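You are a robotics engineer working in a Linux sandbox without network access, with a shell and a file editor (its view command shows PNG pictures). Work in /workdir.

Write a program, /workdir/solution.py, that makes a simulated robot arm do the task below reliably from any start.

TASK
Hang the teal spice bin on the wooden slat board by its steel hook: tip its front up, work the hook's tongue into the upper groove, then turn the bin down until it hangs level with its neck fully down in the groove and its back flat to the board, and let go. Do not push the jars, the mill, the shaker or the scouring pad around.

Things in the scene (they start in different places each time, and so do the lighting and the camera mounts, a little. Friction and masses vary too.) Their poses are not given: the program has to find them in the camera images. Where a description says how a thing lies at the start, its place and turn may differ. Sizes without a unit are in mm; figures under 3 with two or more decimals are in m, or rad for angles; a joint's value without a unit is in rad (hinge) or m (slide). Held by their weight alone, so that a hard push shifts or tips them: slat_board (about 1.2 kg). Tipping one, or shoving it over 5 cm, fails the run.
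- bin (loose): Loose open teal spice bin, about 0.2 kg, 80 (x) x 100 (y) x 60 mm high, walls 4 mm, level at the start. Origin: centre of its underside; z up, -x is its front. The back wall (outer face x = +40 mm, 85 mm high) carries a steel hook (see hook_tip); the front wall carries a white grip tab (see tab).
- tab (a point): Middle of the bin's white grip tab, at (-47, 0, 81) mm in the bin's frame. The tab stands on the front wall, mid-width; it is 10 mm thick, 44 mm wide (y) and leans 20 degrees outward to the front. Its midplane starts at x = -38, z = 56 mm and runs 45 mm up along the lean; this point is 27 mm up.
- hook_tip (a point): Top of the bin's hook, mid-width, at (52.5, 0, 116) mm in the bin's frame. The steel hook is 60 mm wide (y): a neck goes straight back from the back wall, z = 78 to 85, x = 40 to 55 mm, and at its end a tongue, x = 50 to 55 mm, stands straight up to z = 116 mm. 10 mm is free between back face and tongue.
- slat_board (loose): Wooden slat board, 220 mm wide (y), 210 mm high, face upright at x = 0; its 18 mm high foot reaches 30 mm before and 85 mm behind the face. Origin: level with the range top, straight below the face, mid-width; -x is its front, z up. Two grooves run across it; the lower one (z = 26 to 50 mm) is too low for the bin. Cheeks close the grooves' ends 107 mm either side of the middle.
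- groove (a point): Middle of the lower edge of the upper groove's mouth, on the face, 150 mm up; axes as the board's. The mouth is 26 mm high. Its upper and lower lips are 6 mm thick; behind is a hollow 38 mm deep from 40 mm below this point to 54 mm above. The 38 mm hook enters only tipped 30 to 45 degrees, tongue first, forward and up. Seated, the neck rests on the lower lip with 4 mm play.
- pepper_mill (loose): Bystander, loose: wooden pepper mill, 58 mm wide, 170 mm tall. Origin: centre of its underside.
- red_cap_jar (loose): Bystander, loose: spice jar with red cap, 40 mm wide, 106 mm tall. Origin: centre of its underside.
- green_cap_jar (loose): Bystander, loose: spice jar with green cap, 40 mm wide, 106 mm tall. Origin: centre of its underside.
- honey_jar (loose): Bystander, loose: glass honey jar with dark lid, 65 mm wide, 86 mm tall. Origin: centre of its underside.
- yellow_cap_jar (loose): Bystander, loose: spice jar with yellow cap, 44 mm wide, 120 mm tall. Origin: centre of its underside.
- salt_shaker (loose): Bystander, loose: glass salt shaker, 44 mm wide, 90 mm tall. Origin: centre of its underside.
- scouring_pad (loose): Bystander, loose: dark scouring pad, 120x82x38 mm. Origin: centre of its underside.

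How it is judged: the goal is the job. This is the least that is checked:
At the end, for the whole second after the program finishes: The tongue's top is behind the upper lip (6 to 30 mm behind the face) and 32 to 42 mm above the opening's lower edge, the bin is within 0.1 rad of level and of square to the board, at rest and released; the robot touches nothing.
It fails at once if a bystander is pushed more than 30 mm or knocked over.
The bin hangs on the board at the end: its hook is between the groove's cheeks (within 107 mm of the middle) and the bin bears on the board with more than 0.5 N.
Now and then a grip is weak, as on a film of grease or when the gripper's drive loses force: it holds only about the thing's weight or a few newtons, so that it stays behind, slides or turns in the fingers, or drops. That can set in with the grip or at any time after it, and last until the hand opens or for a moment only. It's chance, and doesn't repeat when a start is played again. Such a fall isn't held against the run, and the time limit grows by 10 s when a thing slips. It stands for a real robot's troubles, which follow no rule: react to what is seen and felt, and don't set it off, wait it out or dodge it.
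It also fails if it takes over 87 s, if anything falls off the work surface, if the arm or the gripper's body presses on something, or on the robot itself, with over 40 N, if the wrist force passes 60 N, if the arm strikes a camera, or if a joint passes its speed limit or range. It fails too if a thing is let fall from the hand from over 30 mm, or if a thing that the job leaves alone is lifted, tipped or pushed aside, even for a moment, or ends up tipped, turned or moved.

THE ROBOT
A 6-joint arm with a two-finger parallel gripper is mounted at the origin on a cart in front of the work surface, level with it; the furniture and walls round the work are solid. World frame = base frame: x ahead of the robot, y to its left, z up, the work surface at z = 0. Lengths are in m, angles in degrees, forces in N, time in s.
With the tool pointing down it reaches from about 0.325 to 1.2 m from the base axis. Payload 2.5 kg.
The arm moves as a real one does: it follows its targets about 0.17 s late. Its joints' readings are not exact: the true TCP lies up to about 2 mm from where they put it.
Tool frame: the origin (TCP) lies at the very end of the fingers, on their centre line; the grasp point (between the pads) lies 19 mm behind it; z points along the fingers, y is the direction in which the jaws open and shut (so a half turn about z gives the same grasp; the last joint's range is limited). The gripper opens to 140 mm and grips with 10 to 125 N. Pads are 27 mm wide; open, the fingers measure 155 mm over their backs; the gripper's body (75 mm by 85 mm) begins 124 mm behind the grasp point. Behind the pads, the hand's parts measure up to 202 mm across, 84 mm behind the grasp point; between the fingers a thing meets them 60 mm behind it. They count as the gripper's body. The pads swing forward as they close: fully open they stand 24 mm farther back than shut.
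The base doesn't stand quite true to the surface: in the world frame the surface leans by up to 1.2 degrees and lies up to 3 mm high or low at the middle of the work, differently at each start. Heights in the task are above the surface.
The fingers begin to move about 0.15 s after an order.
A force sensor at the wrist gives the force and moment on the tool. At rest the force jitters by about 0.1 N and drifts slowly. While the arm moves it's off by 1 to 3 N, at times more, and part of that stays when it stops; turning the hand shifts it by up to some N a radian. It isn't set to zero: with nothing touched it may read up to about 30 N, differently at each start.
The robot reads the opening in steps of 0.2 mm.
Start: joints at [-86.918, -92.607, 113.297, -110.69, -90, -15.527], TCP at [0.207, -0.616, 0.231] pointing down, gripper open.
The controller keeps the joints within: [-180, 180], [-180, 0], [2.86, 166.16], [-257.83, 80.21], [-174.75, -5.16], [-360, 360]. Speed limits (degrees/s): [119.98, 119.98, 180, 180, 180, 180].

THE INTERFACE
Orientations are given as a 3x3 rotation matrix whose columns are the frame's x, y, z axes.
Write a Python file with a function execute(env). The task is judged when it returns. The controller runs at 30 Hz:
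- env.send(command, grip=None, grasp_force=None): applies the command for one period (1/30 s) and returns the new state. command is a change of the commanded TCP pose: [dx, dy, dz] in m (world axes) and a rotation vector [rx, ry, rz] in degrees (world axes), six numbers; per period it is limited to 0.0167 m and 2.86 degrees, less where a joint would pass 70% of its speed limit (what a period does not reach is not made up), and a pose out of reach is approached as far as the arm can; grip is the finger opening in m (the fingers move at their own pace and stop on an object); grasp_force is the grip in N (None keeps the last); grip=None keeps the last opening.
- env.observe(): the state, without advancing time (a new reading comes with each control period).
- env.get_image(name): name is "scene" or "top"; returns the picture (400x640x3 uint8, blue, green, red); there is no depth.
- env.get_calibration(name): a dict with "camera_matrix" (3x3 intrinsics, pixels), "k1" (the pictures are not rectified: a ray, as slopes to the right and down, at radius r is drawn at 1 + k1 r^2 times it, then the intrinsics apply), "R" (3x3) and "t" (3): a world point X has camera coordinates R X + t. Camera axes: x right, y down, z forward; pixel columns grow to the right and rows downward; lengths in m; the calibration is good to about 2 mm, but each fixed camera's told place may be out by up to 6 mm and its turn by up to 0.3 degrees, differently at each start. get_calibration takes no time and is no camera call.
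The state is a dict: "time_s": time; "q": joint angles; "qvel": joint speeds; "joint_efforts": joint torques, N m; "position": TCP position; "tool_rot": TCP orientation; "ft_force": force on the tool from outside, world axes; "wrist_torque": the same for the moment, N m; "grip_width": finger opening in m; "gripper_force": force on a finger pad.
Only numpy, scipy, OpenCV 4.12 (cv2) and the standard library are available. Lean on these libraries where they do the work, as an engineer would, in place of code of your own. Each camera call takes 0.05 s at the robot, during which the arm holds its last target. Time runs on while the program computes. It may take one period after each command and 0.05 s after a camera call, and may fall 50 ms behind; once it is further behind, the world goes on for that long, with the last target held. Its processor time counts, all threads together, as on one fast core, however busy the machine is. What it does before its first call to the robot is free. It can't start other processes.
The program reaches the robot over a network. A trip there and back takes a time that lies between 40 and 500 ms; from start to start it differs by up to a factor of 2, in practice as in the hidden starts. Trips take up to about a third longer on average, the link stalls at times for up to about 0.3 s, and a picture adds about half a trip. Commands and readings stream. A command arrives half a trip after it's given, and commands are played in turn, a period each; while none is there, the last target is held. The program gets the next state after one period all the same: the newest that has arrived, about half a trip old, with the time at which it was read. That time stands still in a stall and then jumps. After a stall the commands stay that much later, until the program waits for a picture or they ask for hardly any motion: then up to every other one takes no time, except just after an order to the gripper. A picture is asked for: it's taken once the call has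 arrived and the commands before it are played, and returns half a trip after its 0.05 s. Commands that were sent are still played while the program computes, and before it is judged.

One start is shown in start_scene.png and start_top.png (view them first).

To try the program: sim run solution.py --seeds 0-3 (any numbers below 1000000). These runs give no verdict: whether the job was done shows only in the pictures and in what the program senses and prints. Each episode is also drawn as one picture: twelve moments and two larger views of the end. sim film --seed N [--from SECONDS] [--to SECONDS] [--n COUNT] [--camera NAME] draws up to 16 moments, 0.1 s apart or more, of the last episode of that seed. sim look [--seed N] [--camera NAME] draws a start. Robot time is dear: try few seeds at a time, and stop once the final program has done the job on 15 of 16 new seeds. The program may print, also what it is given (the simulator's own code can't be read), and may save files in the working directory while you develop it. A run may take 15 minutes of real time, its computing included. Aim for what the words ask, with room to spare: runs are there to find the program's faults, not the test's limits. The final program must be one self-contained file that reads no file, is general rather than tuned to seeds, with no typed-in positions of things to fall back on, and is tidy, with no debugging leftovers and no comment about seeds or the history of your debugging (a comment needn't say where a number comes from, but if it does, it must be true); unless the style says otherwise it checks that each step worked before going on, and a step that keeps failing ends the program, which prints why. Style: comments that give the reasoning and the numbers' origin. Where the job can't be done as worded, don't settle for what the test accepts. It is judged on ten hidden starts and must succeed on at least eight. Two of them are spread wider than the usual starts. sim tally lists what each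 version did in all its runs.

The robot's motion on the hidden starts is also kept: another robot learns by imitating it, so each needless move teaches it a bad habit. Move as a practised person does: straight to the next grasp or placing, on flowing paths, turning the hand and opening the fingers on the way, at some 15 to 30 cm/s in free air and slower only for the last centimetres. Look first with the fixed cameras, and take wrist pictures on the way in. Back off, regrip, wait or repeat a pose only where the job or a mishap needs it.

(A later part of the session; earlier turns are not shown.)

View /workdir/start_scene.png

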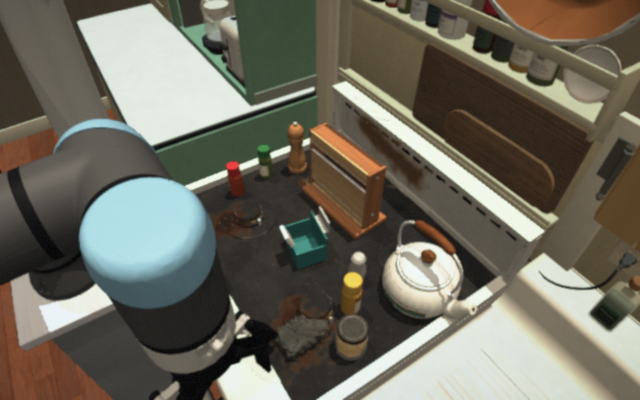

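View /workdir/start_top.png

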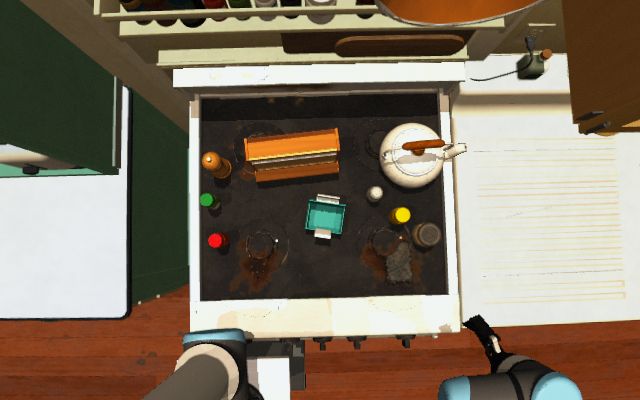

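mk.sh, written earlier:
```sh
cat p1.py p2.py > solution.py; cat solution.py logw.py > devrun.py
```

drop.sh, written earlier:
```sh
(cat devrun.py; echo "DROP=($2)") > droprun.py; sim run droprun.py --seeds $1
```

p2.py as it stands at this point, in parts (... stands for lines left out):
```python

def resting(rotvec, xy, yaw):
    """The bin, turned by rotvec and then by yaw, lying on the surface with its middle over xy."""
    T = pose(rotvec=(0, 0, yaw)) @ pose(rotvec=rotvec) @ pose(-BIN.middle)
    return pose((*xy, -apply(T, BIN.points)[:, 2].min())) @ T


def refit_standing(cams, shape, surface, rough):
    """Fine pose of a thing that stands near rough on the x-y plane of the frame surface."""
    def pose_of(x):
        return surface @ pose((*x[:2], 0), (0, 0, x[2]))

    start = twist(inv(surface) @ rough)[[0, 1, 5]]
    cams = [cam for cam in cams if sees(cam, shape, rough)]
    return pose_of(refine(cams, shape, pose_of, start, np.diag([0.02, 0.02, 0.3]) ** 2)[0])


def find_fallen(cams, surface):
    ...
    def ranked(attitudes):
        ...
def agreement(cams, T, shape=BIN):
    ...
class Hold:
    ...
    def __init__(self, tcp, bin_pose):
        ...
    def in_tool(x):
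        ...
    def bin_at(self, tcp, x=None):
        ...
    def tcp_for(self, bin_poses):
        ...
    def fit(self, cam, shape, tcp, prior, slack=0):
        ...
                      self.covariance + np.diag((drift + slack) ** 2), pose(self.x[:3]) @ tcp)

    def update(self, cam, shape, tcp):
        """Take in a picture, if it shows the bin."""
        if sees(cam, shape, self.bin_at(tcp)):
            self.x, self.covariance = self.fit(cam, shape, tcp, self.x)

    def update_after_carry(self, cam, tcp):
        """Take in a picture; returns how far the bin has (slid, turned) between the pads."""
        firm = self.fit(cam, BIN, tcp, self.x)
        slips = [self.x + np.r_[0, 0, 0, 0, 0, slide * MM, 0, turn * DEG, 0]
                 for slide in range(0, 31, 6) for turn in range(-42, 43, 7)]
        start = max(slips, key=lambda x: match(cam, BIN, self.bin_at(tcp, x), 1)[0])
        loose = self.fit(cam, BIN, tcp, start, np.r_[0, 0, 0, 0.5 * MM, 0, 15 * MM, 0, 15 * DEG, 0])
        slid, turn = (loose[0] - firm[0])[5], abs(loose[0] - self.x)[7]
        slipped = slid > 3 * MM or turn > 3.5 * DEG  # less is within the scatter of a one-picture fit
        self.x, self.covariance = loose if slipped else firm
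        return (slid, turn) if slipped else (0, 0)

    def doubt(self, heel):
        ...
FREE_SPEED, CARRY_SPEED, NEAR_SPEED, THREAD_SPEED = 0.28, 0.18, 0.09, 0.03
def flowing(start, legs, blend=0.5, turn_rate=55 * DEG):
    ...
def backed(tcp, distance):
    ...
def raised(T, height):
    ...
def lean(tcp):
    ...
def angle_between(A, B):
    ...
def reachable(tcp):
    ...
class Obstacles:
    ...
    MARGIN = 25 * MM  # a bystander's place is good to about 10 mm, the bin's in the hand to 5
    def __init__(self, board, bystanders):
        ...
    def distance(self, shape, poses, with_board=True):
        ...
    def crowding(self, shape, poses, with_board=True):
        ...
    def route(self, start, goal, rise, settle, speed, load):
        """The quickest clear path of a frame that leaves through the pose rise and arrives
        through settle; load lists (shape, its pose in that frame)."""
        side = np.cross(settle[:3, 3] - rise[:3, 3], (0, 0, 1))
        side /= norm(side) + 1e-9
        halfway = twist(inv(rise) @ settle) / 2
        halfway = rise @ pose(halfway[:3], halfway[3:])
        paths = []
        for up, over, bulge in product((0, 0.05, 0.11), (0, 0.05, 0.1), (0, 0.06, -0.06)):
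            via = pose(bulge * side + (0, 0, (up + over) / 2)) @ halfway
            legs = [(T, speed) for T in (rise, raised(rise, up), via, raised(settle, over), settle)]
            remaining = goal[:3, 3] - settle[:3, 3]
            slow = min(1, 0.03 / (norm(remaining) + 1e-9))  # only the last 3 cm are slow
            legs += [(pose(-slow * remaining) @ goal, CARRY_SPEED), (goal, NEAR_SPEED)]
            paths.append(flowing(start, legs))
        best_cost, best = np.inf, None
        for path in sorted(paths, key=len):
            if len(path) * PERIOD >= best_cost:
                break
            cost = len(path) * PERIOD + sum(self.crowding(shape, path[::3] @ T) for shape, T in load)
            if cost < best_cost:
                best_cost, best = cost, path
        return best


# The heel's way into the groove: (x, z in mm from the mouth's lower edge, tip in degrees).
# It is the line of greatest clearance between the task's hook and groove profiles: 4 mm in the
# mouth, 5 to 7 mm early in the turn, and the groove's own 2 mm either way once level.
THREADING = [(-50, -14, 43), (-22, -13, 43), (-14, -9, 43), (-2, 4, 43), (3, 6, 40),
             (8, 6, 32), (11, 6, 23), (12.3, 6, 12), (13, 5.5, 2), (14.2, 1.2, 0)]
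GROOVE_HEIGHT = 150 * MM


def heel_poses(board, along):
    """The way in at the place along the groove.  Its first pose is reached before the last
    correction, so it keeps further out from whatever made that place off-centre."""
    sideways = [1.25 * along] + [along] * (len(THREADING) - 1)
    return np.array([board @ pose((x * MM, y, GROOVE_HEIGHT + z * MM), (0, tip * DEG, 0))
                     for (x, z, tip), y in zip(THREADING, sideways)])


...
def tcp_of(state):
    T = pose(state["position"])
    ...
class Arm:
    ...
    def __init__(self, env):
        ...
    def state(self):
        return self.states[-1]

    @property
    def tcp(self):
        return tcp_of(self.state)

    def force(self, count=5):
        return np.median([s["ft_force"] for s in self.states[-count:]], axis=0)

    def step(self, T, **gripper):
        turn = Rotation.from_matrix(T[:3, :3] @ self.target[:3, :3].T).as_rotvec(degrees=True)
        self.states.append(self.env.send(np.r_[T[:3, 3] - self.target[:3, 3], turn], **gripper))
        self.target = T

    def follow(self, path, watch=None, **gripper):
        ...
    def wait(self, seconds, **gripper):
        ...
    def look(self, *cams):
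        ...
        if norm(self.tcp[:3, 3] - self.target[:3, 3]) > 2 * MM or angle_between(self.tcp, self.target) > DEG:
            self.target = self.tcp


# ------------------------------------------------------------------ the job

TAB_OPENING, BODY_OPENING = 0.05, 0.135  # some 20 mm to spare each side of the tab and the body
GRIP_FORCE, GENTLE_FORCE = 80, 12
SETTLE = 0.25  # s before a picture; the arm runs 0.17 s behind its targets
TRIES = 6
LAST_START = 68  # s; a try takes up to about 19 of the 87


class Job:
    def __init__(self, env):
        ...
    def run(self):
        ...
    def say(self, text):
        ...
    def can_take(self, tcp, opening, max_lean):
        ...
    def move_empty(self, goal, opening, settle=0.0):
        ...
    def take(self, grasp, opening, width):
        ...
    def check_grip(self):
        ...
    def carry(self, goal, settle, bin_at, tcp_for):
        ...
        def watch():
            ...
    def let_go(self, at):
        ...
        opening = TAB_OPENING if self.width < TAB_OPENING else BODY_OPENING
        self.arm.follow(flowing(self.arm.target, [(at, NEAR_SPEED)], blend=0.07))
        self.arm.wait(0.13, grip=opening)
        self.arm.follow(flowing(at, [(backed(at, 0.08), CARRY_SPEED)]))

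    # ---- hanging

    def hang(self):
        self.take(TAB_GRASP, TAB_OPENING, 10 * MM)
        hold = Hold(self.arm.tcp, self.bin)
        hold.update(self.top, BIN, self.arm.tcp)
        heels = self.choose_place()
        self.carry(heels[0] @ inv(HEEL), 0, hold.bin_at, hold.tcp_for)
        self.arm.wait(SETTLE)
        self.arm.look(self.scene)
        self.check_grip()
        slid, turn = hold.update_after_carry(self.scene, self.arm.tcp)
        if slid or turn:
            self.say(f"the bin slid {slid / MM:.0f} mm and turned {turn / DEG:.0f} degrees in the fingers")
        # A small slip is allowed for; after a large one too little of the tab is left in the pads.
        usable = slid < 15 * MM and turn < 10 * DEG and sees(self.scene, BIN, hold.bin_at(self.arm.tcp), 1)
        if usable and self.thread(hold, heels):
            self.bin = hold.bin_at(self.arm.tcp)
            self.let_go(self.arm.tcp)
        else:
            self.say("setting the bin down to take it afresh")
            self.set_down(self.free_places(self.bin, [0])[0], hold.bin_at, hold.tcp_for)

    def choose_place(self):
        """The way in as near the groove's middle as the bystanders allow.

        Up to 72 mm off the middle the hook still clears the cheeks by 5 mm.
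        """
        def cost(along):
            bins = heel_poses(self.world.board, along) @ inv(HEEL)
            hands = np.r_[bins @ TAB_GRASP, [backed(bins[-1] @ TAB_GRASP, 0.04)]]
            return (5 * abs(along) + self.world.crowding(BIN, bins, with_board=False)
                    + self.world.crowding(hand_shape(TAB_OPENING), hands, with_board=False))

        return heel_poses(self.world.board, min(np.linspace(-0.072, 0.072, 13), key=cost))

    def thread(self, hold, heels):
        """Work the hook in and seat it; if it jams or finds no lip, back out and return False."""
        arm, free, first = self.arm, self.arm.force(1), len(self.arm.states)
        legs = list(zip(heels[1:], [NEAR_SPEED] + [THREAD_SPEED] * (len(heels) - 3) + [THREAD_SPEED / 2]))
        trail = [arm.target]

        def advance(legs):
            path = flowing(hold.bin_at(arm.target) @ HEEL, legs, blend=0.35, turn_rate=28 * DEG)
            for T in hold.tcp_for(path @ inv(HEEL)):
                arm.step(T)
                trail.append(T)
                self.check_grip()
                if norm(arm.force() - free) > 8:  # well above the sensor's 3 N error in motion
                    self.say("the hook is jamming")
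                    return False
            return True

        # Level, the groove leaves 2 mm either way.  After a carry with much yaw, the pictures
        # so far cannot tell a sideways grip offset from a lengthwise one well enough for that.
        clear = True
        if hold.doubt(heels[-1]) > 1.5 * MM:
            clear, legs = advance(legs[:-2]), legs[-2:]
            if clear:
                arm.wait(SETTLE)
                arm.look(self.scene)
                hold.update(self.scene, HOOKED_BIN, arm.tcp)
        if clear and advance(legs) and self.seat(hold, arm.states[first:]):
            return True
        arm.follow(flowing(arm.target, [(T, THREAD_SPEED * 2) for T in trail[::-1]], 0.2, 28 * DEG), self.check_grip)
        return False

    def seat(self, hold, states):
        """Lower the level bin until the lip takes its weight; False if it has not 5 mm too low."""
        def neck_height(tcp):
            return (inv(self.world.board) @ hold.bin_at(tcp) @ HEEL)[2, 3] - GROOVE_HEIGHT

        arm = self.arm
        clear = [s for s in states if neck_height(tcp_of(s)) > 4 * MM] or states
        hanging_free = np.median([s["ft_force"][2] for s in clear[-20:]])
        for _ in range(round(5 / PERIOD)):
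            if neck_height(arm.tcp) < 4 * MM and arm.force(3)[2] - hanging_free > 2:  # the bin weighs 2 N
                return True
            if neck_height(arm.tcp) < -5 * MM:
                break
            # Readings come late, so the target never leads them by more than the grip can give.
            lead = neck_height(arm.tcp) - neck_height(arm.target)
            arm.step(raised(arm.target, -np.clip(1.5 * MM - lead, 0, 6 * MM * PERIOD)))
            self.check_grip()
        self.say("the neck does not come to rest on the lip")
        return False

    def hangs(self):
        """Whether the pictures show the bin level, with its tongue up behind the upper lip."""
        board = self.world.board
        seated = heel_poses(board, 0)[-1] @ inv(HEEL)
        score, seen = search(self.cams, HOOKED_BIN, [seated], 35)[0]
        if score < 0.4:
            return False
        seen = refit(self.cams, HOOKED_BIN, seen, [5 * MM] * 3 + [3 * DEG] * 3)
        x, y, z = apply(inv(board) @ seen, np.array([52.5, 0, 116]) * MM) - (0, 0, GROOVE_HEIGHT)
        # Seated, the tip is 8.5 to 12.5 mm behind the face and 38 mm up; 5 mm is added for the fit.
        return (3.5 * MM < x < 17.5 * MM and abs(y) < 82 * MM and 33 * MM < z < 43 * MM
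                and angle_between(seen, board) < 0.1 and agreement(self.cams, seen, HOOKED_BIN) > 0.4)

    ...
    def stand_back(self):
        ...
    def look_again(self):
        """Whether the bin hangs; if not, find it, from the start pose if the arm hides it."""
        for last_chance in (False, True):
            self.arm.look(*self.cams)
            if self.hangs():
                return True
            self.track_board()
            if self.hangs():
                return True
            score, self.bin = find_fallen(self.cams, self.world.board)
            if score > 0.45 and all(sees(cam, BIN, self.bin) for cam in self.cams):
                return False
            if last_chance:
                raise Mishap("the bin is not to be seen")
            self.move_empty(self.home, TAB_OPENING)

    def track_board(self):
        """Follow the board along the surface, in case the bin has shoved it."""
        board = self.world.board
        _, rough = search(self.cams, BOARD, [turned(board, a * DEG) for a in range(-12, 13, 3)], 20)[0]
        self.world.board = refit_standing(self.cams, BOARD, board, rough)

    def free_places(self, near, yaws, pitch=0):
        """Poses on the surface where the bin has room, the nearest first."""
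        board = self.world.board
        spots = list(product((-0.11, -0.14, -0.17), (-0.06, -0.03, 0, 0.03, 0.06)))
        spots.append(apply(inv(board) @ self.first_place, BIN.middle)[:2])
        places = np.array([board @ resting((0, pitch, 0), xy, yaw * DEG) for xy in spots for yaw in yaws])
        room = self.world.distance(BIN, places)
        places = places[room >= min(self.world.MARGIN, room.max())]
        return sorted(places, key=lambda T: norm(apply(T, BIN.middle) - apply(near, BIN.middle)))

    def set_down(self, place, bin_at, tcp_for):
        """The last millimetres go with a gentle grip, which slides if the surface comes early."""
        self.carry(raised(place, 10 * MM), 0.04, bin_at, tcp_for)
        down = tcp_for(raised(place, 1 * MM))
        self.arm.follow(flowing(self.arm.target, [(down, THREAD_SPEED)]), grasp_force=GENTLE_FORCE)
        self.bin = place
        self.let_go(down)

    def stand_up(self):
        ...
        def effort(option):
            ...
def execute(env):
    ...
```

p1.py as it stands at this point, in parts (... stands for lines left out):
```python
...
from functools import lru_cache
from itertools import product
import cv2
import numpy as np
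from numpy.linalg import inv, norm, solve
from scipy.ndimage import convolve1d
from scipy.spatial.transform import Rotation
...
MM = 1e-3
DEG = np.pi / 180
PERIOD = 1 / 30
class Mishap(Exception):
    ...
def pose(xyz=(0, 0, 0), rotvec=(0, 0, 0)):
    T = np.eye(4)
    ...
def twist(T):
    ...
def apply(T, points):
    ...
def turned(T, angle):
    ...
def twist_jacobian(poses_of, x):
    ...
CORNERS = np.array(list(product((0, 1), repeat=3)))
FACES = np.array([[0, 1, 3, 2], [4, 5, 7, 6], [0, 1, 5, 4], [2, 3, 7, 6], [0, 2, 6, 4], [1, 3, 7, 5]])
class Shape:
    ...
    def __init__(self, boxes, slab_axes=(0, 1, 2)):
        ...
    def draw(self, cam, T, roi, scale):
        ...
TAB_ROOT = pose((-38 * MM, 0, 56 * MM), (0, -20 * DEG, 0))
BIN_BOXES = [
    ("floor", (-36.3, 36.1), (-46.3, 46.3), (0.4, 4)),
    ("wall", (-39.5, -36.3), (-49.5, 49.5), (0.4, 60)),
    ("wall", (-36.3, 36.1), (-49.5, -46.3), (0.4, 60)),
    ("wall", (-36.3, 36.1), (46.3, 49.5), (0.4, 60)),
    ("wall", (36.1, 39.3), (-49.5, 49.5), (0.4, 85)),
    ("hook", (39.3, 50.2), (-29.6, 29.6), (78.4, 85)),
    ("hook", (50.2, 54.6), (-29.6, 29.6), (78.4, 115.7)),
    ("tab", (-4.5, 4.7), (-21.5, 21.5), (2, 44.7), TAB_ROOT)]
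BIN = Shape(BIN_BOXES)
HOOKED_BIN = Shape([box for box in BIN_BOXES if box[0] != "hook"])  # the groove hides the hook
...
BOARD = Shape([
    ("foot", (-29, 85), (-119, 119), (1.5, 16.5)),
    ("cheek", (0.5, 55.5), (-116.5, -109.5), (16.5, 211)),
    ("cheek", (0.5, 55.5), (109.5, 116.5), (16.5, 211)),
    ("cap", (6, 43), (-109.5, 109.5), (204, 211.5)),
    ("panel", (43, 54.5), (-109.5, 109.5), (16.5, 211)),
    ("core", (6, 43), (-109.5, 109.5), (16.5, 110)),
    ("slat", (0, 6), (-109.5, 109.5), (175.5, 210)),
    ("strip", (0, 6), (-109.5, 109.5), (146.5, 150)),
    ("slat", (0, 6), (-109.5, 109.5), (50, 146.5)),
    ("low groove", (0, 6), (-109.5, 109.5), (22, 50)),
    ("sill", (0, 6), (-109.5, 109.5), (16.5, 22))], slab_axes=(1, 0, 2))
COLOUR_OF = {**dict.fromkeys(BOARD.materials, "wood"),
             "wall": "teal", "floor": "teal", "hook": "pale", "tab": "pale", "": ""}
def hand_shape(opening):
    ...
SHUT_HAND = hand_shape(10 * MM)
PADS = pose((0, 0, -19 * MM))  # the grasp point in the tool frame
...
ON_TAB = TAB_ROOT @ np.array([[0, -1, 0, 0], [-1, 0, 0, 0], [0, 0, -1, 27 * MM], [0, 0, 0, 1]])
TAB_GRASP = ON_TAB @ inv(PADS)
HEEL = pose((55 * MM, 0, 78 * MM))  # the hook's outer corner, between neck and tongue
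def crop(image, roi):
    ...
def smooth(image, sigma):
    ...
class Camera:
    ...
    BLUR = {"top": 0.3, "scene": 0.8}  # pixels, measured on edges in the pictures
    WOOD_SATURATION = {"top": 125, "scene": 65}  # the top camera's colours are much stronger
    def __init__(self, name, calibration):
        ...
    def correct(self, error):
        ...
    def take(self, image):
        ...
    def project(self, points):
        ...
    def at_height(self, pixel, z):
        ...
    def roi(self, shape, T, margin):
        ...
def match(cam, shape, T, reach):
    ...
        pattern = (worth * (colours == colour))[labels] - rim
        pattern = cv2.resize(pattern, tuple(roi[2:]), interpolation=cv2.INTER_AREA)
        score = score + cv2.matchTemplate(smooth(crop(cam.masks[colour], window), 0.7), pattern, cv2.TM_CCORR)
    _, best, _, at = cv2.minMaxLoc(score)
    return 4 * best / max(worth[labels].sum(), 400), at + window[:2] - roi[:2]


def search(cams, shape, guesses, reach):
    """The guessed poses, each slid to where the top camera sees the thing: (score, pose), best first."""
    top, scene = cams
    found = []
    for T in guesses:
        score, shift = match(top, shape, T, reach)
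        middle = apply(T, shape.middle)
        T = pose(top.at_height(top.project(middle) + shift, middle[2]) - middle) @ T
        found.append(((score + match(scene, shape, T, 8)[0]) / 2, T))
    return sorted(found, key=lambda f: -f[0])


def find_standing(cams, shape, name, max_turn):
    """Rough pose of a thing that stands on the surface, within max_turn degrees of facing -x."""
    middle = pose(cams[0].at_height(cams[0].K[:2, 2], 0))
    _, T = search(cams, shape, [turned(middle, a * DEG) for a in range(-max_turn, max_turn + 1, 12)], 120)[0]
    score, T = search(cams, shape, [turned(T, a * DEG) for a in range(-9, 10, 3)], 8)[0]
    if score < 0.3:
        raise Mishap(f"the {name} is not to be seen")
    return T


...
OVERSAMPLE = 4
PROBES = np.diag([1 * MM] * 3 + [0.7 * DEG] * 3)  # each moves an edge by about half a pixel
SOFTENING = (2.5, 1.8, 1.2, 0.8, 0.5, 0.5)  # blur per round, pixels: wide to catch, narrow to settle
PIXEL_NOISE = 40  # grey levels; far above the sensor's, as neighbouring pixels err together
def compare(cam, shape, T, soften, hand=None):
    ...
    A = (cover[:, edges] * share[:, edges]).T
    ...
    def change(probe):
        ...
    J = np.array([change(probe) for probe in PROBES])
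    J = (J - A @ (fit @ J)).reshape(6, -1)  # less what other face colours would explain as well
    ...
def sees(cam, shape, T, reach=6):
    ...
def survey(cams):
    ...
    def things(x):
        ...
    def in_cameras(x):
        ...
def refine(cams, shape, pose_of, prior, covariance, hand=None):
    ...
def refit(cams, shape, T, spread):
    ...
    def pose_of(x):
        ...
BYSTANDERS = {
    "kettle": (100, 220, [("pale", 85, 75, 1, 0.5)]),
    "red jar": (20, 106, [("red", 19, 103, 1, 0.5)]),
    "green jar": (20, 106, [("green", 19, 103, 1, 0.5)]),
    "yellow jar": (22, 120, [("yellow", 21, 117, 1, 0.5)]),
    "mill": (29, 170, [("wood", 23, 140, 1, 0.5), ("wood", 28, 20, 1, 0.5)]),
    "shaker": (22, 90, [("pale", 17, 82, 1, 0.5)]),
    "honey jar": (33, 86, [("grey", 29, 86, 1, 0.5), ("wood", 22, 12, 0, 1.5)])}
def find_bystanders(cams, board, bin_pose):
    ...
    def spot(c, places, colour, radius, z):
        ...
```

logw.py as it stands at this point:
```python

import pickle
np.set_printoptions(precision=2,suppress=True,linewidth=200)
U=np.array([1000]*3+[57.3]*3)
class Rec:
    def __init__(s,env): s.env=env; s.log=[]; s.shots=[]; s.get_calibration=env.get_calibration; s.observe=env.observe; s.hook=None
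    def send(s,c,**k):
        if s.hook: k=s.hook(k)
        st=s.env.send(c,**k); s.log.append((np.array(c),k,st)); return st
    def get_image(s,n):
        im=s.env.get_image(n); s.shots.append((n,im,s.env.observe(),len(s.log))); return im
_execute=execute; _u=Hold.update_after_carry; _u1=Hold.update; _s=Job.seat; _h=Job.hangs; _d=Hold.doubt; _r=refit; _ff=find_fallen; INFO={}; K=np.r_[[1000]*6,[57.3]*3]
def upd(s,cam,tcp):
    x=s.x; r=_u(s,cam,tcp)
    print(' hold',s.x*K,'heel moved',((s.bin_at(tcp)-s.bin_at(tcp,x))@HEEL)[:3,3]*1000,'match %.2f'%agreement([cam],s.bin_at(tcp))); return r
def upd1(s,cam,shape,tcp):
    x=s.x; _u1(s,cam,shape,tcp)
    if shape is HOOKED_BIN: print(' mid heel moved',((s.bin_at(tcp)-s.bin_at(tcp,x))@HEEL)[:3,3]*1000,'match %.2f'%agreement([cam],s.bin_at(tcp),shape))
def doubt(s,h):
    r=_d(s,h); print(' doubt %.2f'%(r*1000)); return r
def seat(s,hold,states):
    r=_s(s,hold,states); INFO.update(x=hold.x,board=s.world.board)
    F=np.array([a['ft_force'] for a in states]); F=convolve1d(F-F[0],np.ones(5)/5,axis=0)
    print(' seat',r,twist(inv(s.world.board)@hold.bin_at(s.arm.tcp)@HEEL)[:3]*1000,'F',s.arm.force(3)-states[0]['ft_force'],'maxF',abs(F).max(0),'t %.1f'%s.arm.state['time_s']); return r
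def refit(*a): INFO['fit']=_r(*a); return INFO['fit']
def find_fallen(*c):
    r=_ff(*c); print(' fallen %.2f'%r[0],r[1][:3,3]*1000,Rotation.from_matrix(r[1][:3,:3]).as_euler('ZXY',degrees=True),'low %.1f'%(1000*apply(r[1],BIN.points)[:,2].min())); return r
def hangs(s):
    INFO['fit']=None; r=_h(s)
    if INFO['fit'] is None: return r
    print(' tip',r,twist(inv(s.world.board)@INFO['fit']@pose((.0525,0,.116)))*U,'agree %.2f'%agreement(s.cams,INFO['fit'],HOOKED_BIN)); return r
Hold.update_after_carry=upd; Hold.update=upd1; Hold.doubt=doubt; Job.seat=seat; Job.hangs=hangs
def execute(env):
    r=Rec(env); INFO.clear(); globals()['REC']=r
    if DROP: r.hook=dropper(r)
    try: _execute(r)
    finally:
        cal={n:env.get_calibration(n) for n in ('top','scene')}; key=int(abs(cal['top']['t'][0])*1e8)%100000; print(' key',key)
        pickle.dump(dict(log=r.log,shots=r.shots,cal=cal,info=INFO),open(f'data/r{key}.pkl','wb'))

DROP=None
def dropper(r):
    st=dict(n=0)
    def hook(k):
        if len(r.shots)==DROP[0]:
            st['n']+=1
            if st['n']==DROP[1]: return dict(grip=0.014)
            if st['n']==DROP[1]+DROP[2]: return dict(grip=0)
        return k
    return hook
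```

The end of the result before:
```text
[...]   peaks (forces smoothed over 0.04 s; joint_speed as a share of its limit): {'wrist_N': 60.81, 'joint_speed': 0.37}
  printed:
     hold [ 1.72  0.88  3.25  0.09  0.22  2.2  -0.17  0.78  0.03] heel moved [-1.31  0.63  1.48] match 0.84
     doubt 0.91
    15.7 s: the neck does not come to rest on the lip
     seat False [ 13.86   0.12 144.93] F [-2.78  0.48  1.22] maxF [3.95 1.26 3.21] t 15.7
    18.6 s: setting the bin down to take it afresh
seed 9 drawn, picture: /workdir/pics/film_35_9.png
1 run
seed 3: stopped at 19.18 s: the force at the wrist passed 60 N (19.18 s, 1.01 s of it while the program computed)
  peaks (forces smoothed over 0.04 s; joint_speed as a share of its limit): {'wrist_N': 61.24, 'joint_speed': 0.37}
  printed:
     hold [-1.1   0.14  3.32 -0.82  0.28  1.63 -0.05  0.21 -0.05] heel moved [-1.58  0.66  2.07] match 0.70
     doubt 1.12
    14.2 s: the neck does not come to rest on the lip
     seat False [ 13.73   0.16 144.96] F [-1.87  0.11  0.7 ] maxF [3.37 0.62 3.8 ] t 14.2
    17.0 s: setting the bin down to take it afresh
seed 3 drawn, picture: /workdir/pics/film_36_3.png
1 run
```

```bash
cd /workdir; sim film --seed 9 --from 10.5 --to 20.6 --n 16 --camera scene; sim film --seed 3 --from 9.8 --to 19.1 --n 16 --camera scene; python3 - <<'E'
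import cv2,glob,os,numpy as np
R=[]
for s in (9,3):
    f=max(glob.glob(f'/workdir/pics/part_*_{s}.png'),key=os.path.getmtime); im=cv2.imread(f); print(im.shape)
    h,w=im.shape[0]//4,im.shape[1]//4
    T=[cv2.resize(im[r*h+int(.22*h):r*h+int(.62*h),c*w+int(.35*w):c*w+int(.65*w)],(240,240),interpolation=cv2.INTER_CUBIC) for r in range(4) for c in range(4)]
    R+=[np.hstack(T[:8]),np.hstack(T[8:])]
cv2.imwrite('/workdir/a.png',np.vstack(R))
E
```

View /workdir/a.png

```text
picture: /workdir/pics/part_1_9.png
picture: /workdir/pics/part_2_3.png
(900, 1200, 3)
(900, 1200, 3)
```

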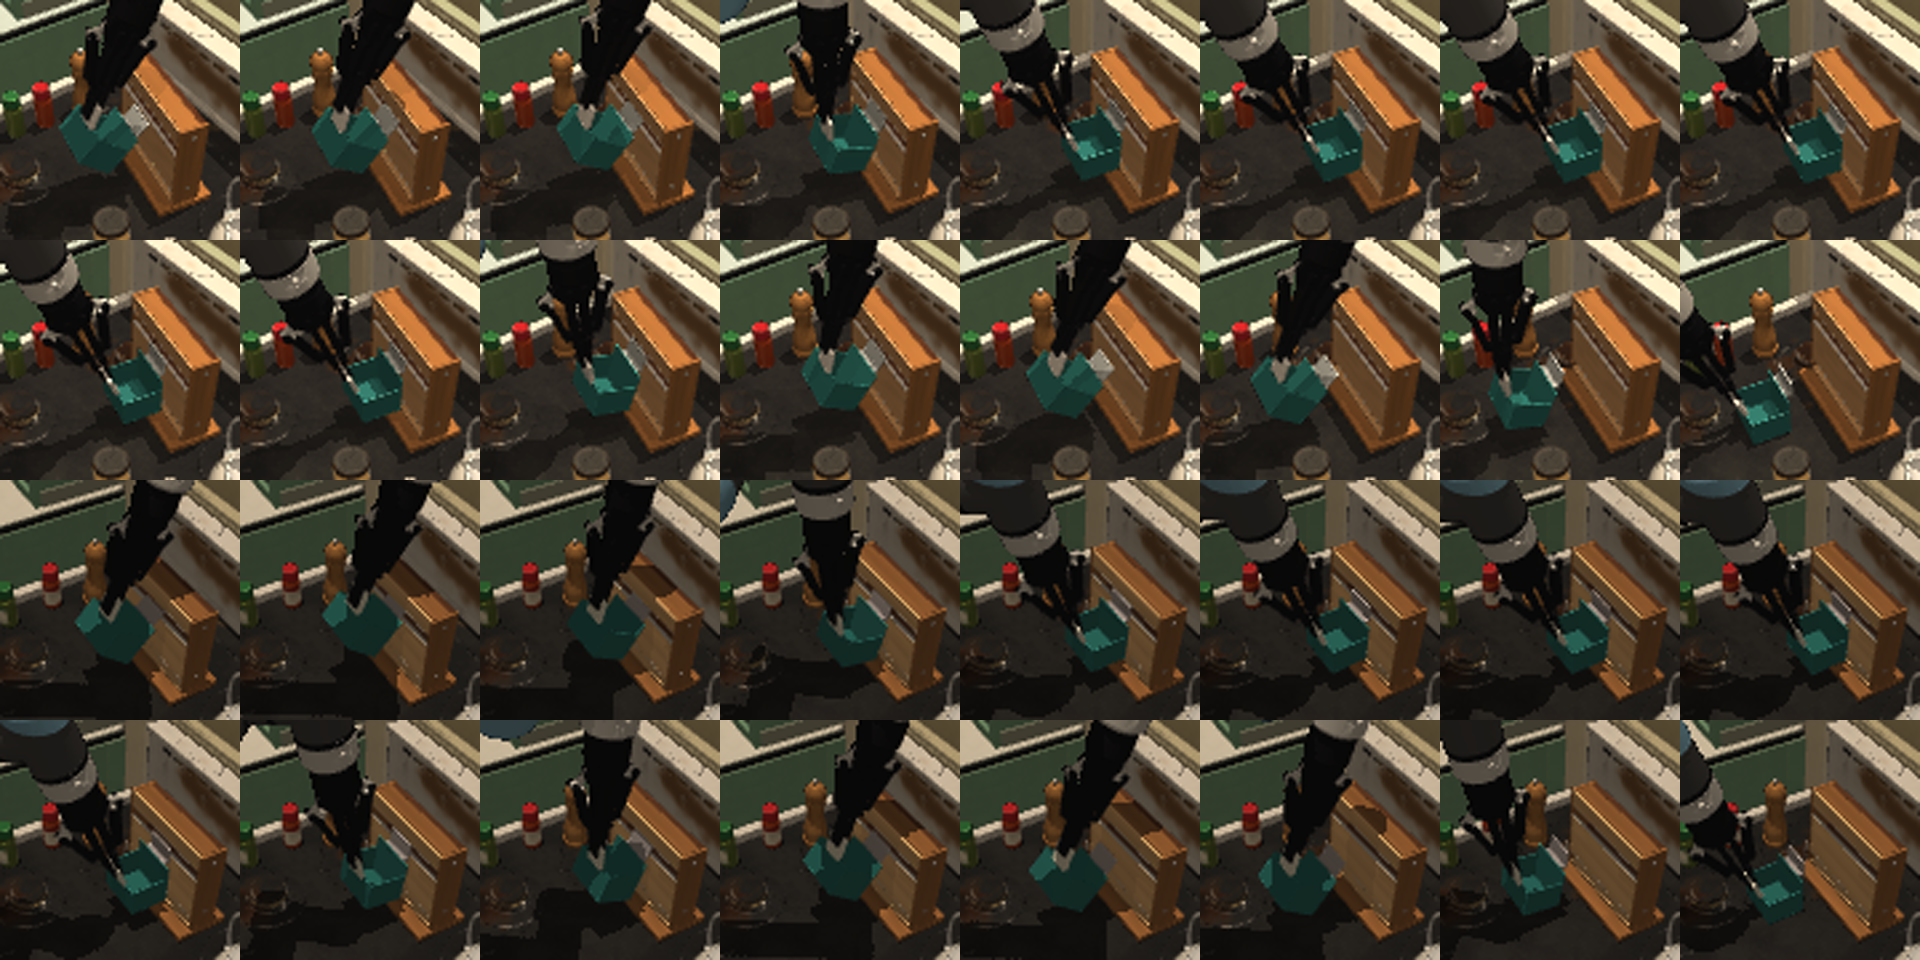

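```bash
cd /workdir; python3 - <<'E'
s=open('p2.py').read()
a=s.index('    def update_after_carry'); b=s.index('    def doubt')
s=s[:a]+'''    def update_with_slip(self, cam, shape, tcp):
        """Take in a picture; returns whether the bin has slid or turned between the pads."""
        firm = self.fit(cam, shape, tcp, self.x)
        slips = [self.x + np.r_[0, 0, 0, 0, 0, slide * MM, 0, turn * DEG, 0]
                 for slide in range(-6, 31, 6) for turn in range(-42, 43, 7)]
        start = max(slips, key=lambda x: match(cam, shape, self.bin_at(tcp, x), 1)[0])
        loose = self.fit(cam, shape, tcp, start, np.r_[0, 0, 0, 0.5 * MM, 0, 15 * MM, 0, 15 * DEG, 0])
        slid, turn = (loose[0] - firm[0])[5], (loose[0] - self.x)[7]
        slipped = abs(slid) > 3 * MM or abs(turn) > 3.5 * DEG  # less is the scatter of a one-picture fit
        self.x, self.covariance = loose if slipped else firm
        return slipped

    def is_sound(self):
        """Whether the tab is still about square in the pads, with half of its 37 mm between them."""
        return self.x[5] < 18 * MM and abs(self.x[7]) < 10 * DEG

'''+s[b:]
s=s.replace("(12.3, 6, 12), (13, 5.5, 2)","(12.3, 5, 12), (13, 3.5, 2)")
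s=s.replace("def heel_poses(board, along):",'''def tongue_place(board, bin_pose):
    """The top of the hook's tongue, from the middle of the mouth's lower edge."""
    return apply(inv(board) @ bin_pose, (52.5 * MM, 0, 116 * MM)) - (0, 0, GROOVE_HEIGHT)


def heel_poses(board, along):''')
s=s.replace("apply(inv(board) @ seen, np.array([52.5, 0, 116]) * MM) - (0, 0, GROOVE_HEIGHT)","tongue_place(board, seen)")
s=s.replace('''    def force(self, count=5):
        return np.median([s["ft_force"] for s in self.states[-count:]], axis=0)
''','''    def force(self, count=5, ago=0):
        """Median of count force readings, the last of them ago periods back."""
        return np.median([s["ft_force"] for s in self.states[-count - ago:][:count]], axis=0)
''')
a=s.index('    def hang(self'); b=s.index('    def choose_place')
s=s[:a]+'''    def hang(self):
        arm = self.arm
        self.take(TAB_GRASP, TAB_OPENING, 10 * MM)
        hold = Hold(arm.tcp, self.bin)
        hold.update(self.top, BIN, arm.tcp)
        along = self.choose_place()
        self.carry(heel_poses(self.world.board, along)[0] @ inv(HEEL), 0, hold.bin_at, hold.tcp_for)
        for push_limit in PUSH_LIMITS:
            if not self.tongue_is_in() and not (self.measure(hold, BIN) and hold.is_sound()):
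                break
            if self.thread(hold, along, push_limit):
                return self.let_go(arm.tcp)
            # Bin or board is not where it was thought to be.  Look before moving on: pulling
            # back blindly with the tongue in the groove would drag the board along.
            self.measure(hold, HOOKED_BIN)
            self.track_board([self.scene])
            if self.tongue_is_in():
                level = angle_between(self.bin, self.world.board) < 4 * DEG
                if level and tongue_place(self.world.board, self.bin)[2] < 41 * MM:
                    return self.let_go(arm.tcp)  # seated after all, and a weak grip slid on the tab
            else:
                away = pose(-0.025 * self.world.board[:3, 0]) @ arm.target
                ready = hold.tcp_for(heel_poses(self.world.board, along)[0] @ inv(HEEL))
                legs = [(away, NEAR_SPEED), (ready if hold.is_sound() else away, NEAR_SPEED)]
                arm.follow(flowing(arm.target, legs), self.check_grip)
        if self.tongue_is_in():
            raise Mishap("the hook is stuck in the groove")
        self.say("setting the bin down to take it afresh")
        self.set_down(self.free_places(self.bin, [0])[0], hold.bin_at, hold.tcp_for)

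    def measure(self, hold, shape):
        """Look at the bin in the hand; returns whether it was clearly seen."""
        self.arm.wait(SETTLE)
        self.arm.look(self.scene)  # the wrist hides a tipped bin from the top camera
        self.check_grip()
        if hold.update_with_slip(self.scene, shape, self.arm.tcp):
            self.say("the bin has slipped in the fingers")
        self.bin = hold.bin_at(self.arm.tcp)
        return agreement([self.scene], self.bin, shape) > 0.45

    def tongue_is_in(self):
        x, _, z = tongue_place(self.world.board, self.bin)
        return x > 2 * MM and 0 < z < 54 * MM

'''+s[b:]
s=s.replace('"""The way in as near the groove\'s middle','"""The place as near the groove\'s middle').replace("return heel_poses(self.world.board, min(np.linspace(-0.072, 0.072, 13), key=cost))","return min(np.linspace(-0.072, 0.072, 13), key=cost)")
a=s.index('    def thread(self'); b=s.index('    def seat(self')
s=s[:a]+'''    def thread(self, hold, along, push_limit):
        """Work the hook in from wherever it is, and seat it; returns whether that went as planned."""
        arm, free, first = self.arm, self.arm.force(1), len(self.arm.states)
        heels = heel_poses(self.world.board, along)
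        speeds = [NEAR_SPEED] * 2 + [THREAD_SPEED] * (len(heels) - 3) + [THREAD_SPEED / 2]
        offsets = np.array([twist(inv(T) @ self.bin @ HEEL) for T in heels])
        nearest = norm(offsets * ([1] * 3 + [0.06] * 3), axis=1).argmin()  # a degree counts as 1 mm
        legs = list(zip(heels, speeds))[max(nearest, 1):]

        def advance(legs):
            path = flowing(hold.bin_at(arm.target) @ HEEL, legs, blend=0.35, turn_rate=28 * DEG)
            for T in hold.tcp_for(path @ inv(HEEL)):
                arm.step(T)
                self.check_grip()
                self.bin = hold.bin_at(arm.tcp)
                # The board gives way at 3 to 4 N, about the sensor's error, so a push on it
                # is known by its sudden onset.  Near level the bin's back may touch the face.
                push = (arm.force(14, ago=12) - arm.force(9)) @ self.world.board[:3, 0]
                tipped = angle_between(self.bin, self.world.board) > 10 * DEG
                if (tipped and push > push_limit) or norm(arm.force() - free) > JAM_FORCE:
                    self.say("the hook has met the board")
                    arm.follow(flowing(arm.target, [(tcp_of(arm.states[-8]), NEAR_SPEED)], blend=0.2))
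                    return False
            return True

        # Level, the groove leaves 2 mm either way.  After a carry with much yaw, the pictures
        # so far cannot tell a sideways grip offset from a lengthwise one well enough for that.
        if hold.doubt(heels[-1]) > 1.5 * MM and len(legs) > 2:
            if not advance(legs[:-2]):
                return False
            self.measure(hold, HOOKED_BIN)
            legs = legs[-2:]
        return advance(legs) and self.seat(hold, arm.states[first:])

'''+s[b:]
a=s.index('    def track_board'); b=s.index('    def free_places')
s=s[:a]+'''    def track_board(self, cams):
        """Follow the board along the surface, in case the bin has shoved it."""
        board = self.world.board
        _, rough = search(cams, BOARD, [turned(board, a * DEG) for a in range(-12, 13, 3)], 20)[0]
        self.world.board = refit_standing(cams, BOARD, board, rough, self.arm.tcp)

'''+s[b:]
s=s.replace("self.track_board()","self.track_board(self.cams)")
s=s.replace("def refit_standing(cams, shape, surface, rough):","def refit_standing(cams, shape, surface, rough, hand=None):").replace("0.3]) ** 2)[0])","0.3]) ** 2, hand)[0])")
a=s.index('        """The last millimetres go'); b=s.index('        self.bin = place')
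s=s[:a]+'''        """The last 4 cm go with a gentle grip, which slides if the surface comes early."""
        self.carry(raised(place, 0.04), 0.01, bin_at, tcp_for)
        down = tcp_for(raised(place, 2 * MM))
        self.arm.follow(flowing(self.arm.target, [(down, NEAR_SPEED / 2)]), grasp_force=GENTLE_FORCE)
'''+s[b:]
s=s.replace("GENTLE_FORCE = 80, 12","GENTLE_FORCE = 80, 10\nJAM_FORCE = 8  # N, well above the sensor's 3 N error in motion\nPUSH_LIMITS = (2.2, 2.2, JAM_FORCE)  # N, per go at the groove; the last is deaf to false alarms")
open('p2.py','w').write(s)
s=open('p1.py').read()
a=s.index('def search('); b=s.index('def find_standing')
s=s[:a]+'''def search(cams, shape, guesses, reach):
    """The guesses, each slid level to where the first camera sees the thing: (score, pose), best first."""
    lead, *others = cams
    found = []
    for T in guesses:
        score, shift = match(lead, shape, T, reach)
        middle = apply(T, shape.middle)
        T = pose(lead.at_height(lead.project(middle) + shift, middle[2]) - middle) @ T
        found.append((np.mean([score] + [match(cam, shape, T, 8)[0] for cam in others]), T))
    return sorted(found, key=lambda f: -f[0])


'''+s[b:]
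open('p1.py','w').write(s)
s=open('logw.py').read()
s=s.replace("update_after_carry","update_with_slip").replace("def upd(s,cam,tcp):\n    x=s.x; r=_u(s,cam,tcp)","def upd(s,cam,sh,tcp):\n    x=s.x; r=_u(s,cam,sh,tcp)").replace("agreement([cam],s.bin_at(tcp)))","agreement([cam],s.bin_at(tcp),sh))")
s=s.replace("def execute(env):","""_tb=Job.track_board
def tb(s,c):
    B=s.world.board; _tb(s,c); print(' board moved',(twist(inv(B)@s.world.board)*U)[[0,1,5]])
Job.track_board=tb
def execute(env):""")
s=s.replace("grip=0.014","grip=0.014 if DROP[2]<15 else 0.03")
open('logw.py','w').write(s)
E
sh mk.sh; sh drop.sh 9 4,24,10;  sh drop.sh 3 4,50,10; sh drop.sh 8 4,75,10; sh drop.sh 10 3,45,7
```

```text
seed 9: ran (35.47 s, 3.04 s of it while the program computed)
  peaks (forces smoothed over 0.04 s; joint_speed as a share of its limit): {'wrist_N': 22.4, 'joint_speed': 0.4}
  printed:
     hold [ 0.25  1.13  3.64  0.78 -0.28  5.29 -0.3   0.75  0.08] heel moved [-3.92  0.38 -1.38] match 0.84
     doubt 0.91
    11.2 s: the hook has met the board
     hold [ 0.33  0.93  3.64  0.98 -0.32 23.62  0.02  0.96  0.1 ] heel moved [ -6.75   0.69 -16.42] match 0.83
    12.8 s: the bin has slipped in the fingers
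     board moved [10.6  -0.19 -0.35]
     hold [ 0.69  1.07  4.12  0.99 -0.36 23.71  0.6   1.06  0.14] heel moved [ 1.05 -0.12  1.1 ] match 0.86
    15.1 s: setting the bin down to take it afresh
     tip False [-60.58  -4.68 181.81  -1.75  -5.65  -3.55] agree 0.40
     board moved [-0.38  0.17  0.31]
     tip False [-61.69  -3.73 183.68  -2.16  -6.43  -3.45] agree 0.40
     fallen 0.78 [ 593.79 -201.85    0.55] [-9.74 -0.45  0.83] low -0.0
     hold [ 1.53  0.27  2.34 -0.28  0.16  1.27 -0.17  0.64 -0.15] heel moved [-0.53  0.65  1.44] match 0.84
     doubt 0.82
     seat True [ 13.85  -0.05 151.12] F [-2.52  0.13  3.75] maxF [1.34 0.91 0.94] t 31.1
     tip True [ 10.5   -0.71 187.22   0.08  -1.15  -0.21] agree 0.69
    33.8 s: the bin hangs on the board
     key 60712
seed 9 drawn, picture: /workdir/pics/film_37_9.png
1 run
seed 3: ran (16.02 s, 1.75 s of it while the program computed)
  peaks (forces smoothed over 0.04 s; joint_speed as a share of its limit): {'wrist_N': 6.47, 'joint_speed': 0.37}
  printed:
     hold [-1.04  0.13  3.21 -0.77  0.28  1.55 -0.01  0.21 -0.04] heel moved [-1.48  0.64  2.04] match 0.70
     doubt 1.12
    11.5 s: the bin is not in the fingers
     tip False [-18.6    1.42 187.91  -0.33  -1.59  -0.03] agree 0.72
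     board moved [-27.79   0.12  -0.11]
     tip True [  9.18   1.39 187.86  -0.31  -1.57   0.16] agree 0.72
    14.1 s: the bin hangs on the board
     key 63388
seed 3 drawn, picture: /workdir/pics/film_38_3.png
1 run
seed 8: ran (16.88 s, 1.51 s of it while the program computed)
  peaks (forces smoothed over 0.04 s; joint_speed as a share of its limit): {'wrist_N': 53.79, 'joint_speed': 0.36}
  printed:
     hold [ 2.9   1.07  2.11 -0.36  0.15  0.62 -0.12  1.12 -0.08] heel moved [-0.11  0.41  1.57] match 0.76
     doubt 0.81
     seat True [ 12.54  -0.07 153.81] F [-2.23 -0.12  1.99] maxF [1.68 0.59 1.09] t 12.0
     tip False [ 20.11  -1.85 188.3   -0.64  -0.55  -0.58] agree 0.48
     board moved [ 9.23 -1.66 -0.33]
     tip True [  8.84   0.43 188.37  -0.99  -1.68  -0.14] agree 0.47
    14.8 s: the bin hangs on the board
     key 8023
seed 8 drawn, picture: /workdir/pics/film_39_8.png
1 run
seed 10: ran (25.27 s, 1.86 s of it while the program computed)
  peaks (forces smoothed over 0.04 s; joint_speed as a share of its limit): {'wrist_N': 5.45, 'joint_speed': 0.41}
  printed:
    8.4 s: the bin is not in the fingers
     board moved [-0.07  0.01 -0.  ]
     fallen 0.78 [ 559.54 -131.01    1.79] [-7.87  0.47  0.66] low 1.3
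     hold [ 1.19 -0.03 -2.25  0.56  0.03 -2.53 -0.26  0.05 -0.02] heel moved [ 2.21 -0.28  0.34] match 0.71
     doubt 0.89
     seat True [ 13.97 -11.92 149.6 ] F [-1.95  0.13  1.79] maxF [0.68 1.07 1.01] t 21.4
     tip True [  9.53 -11.39 188.05  -0.01  -1.68   0.06] agree 0.54
    23.7 s: the bin hangs on the board
     key 85370
seed 10 drawn, picture: /workdir/pics/film_40_10.png
1 run
```

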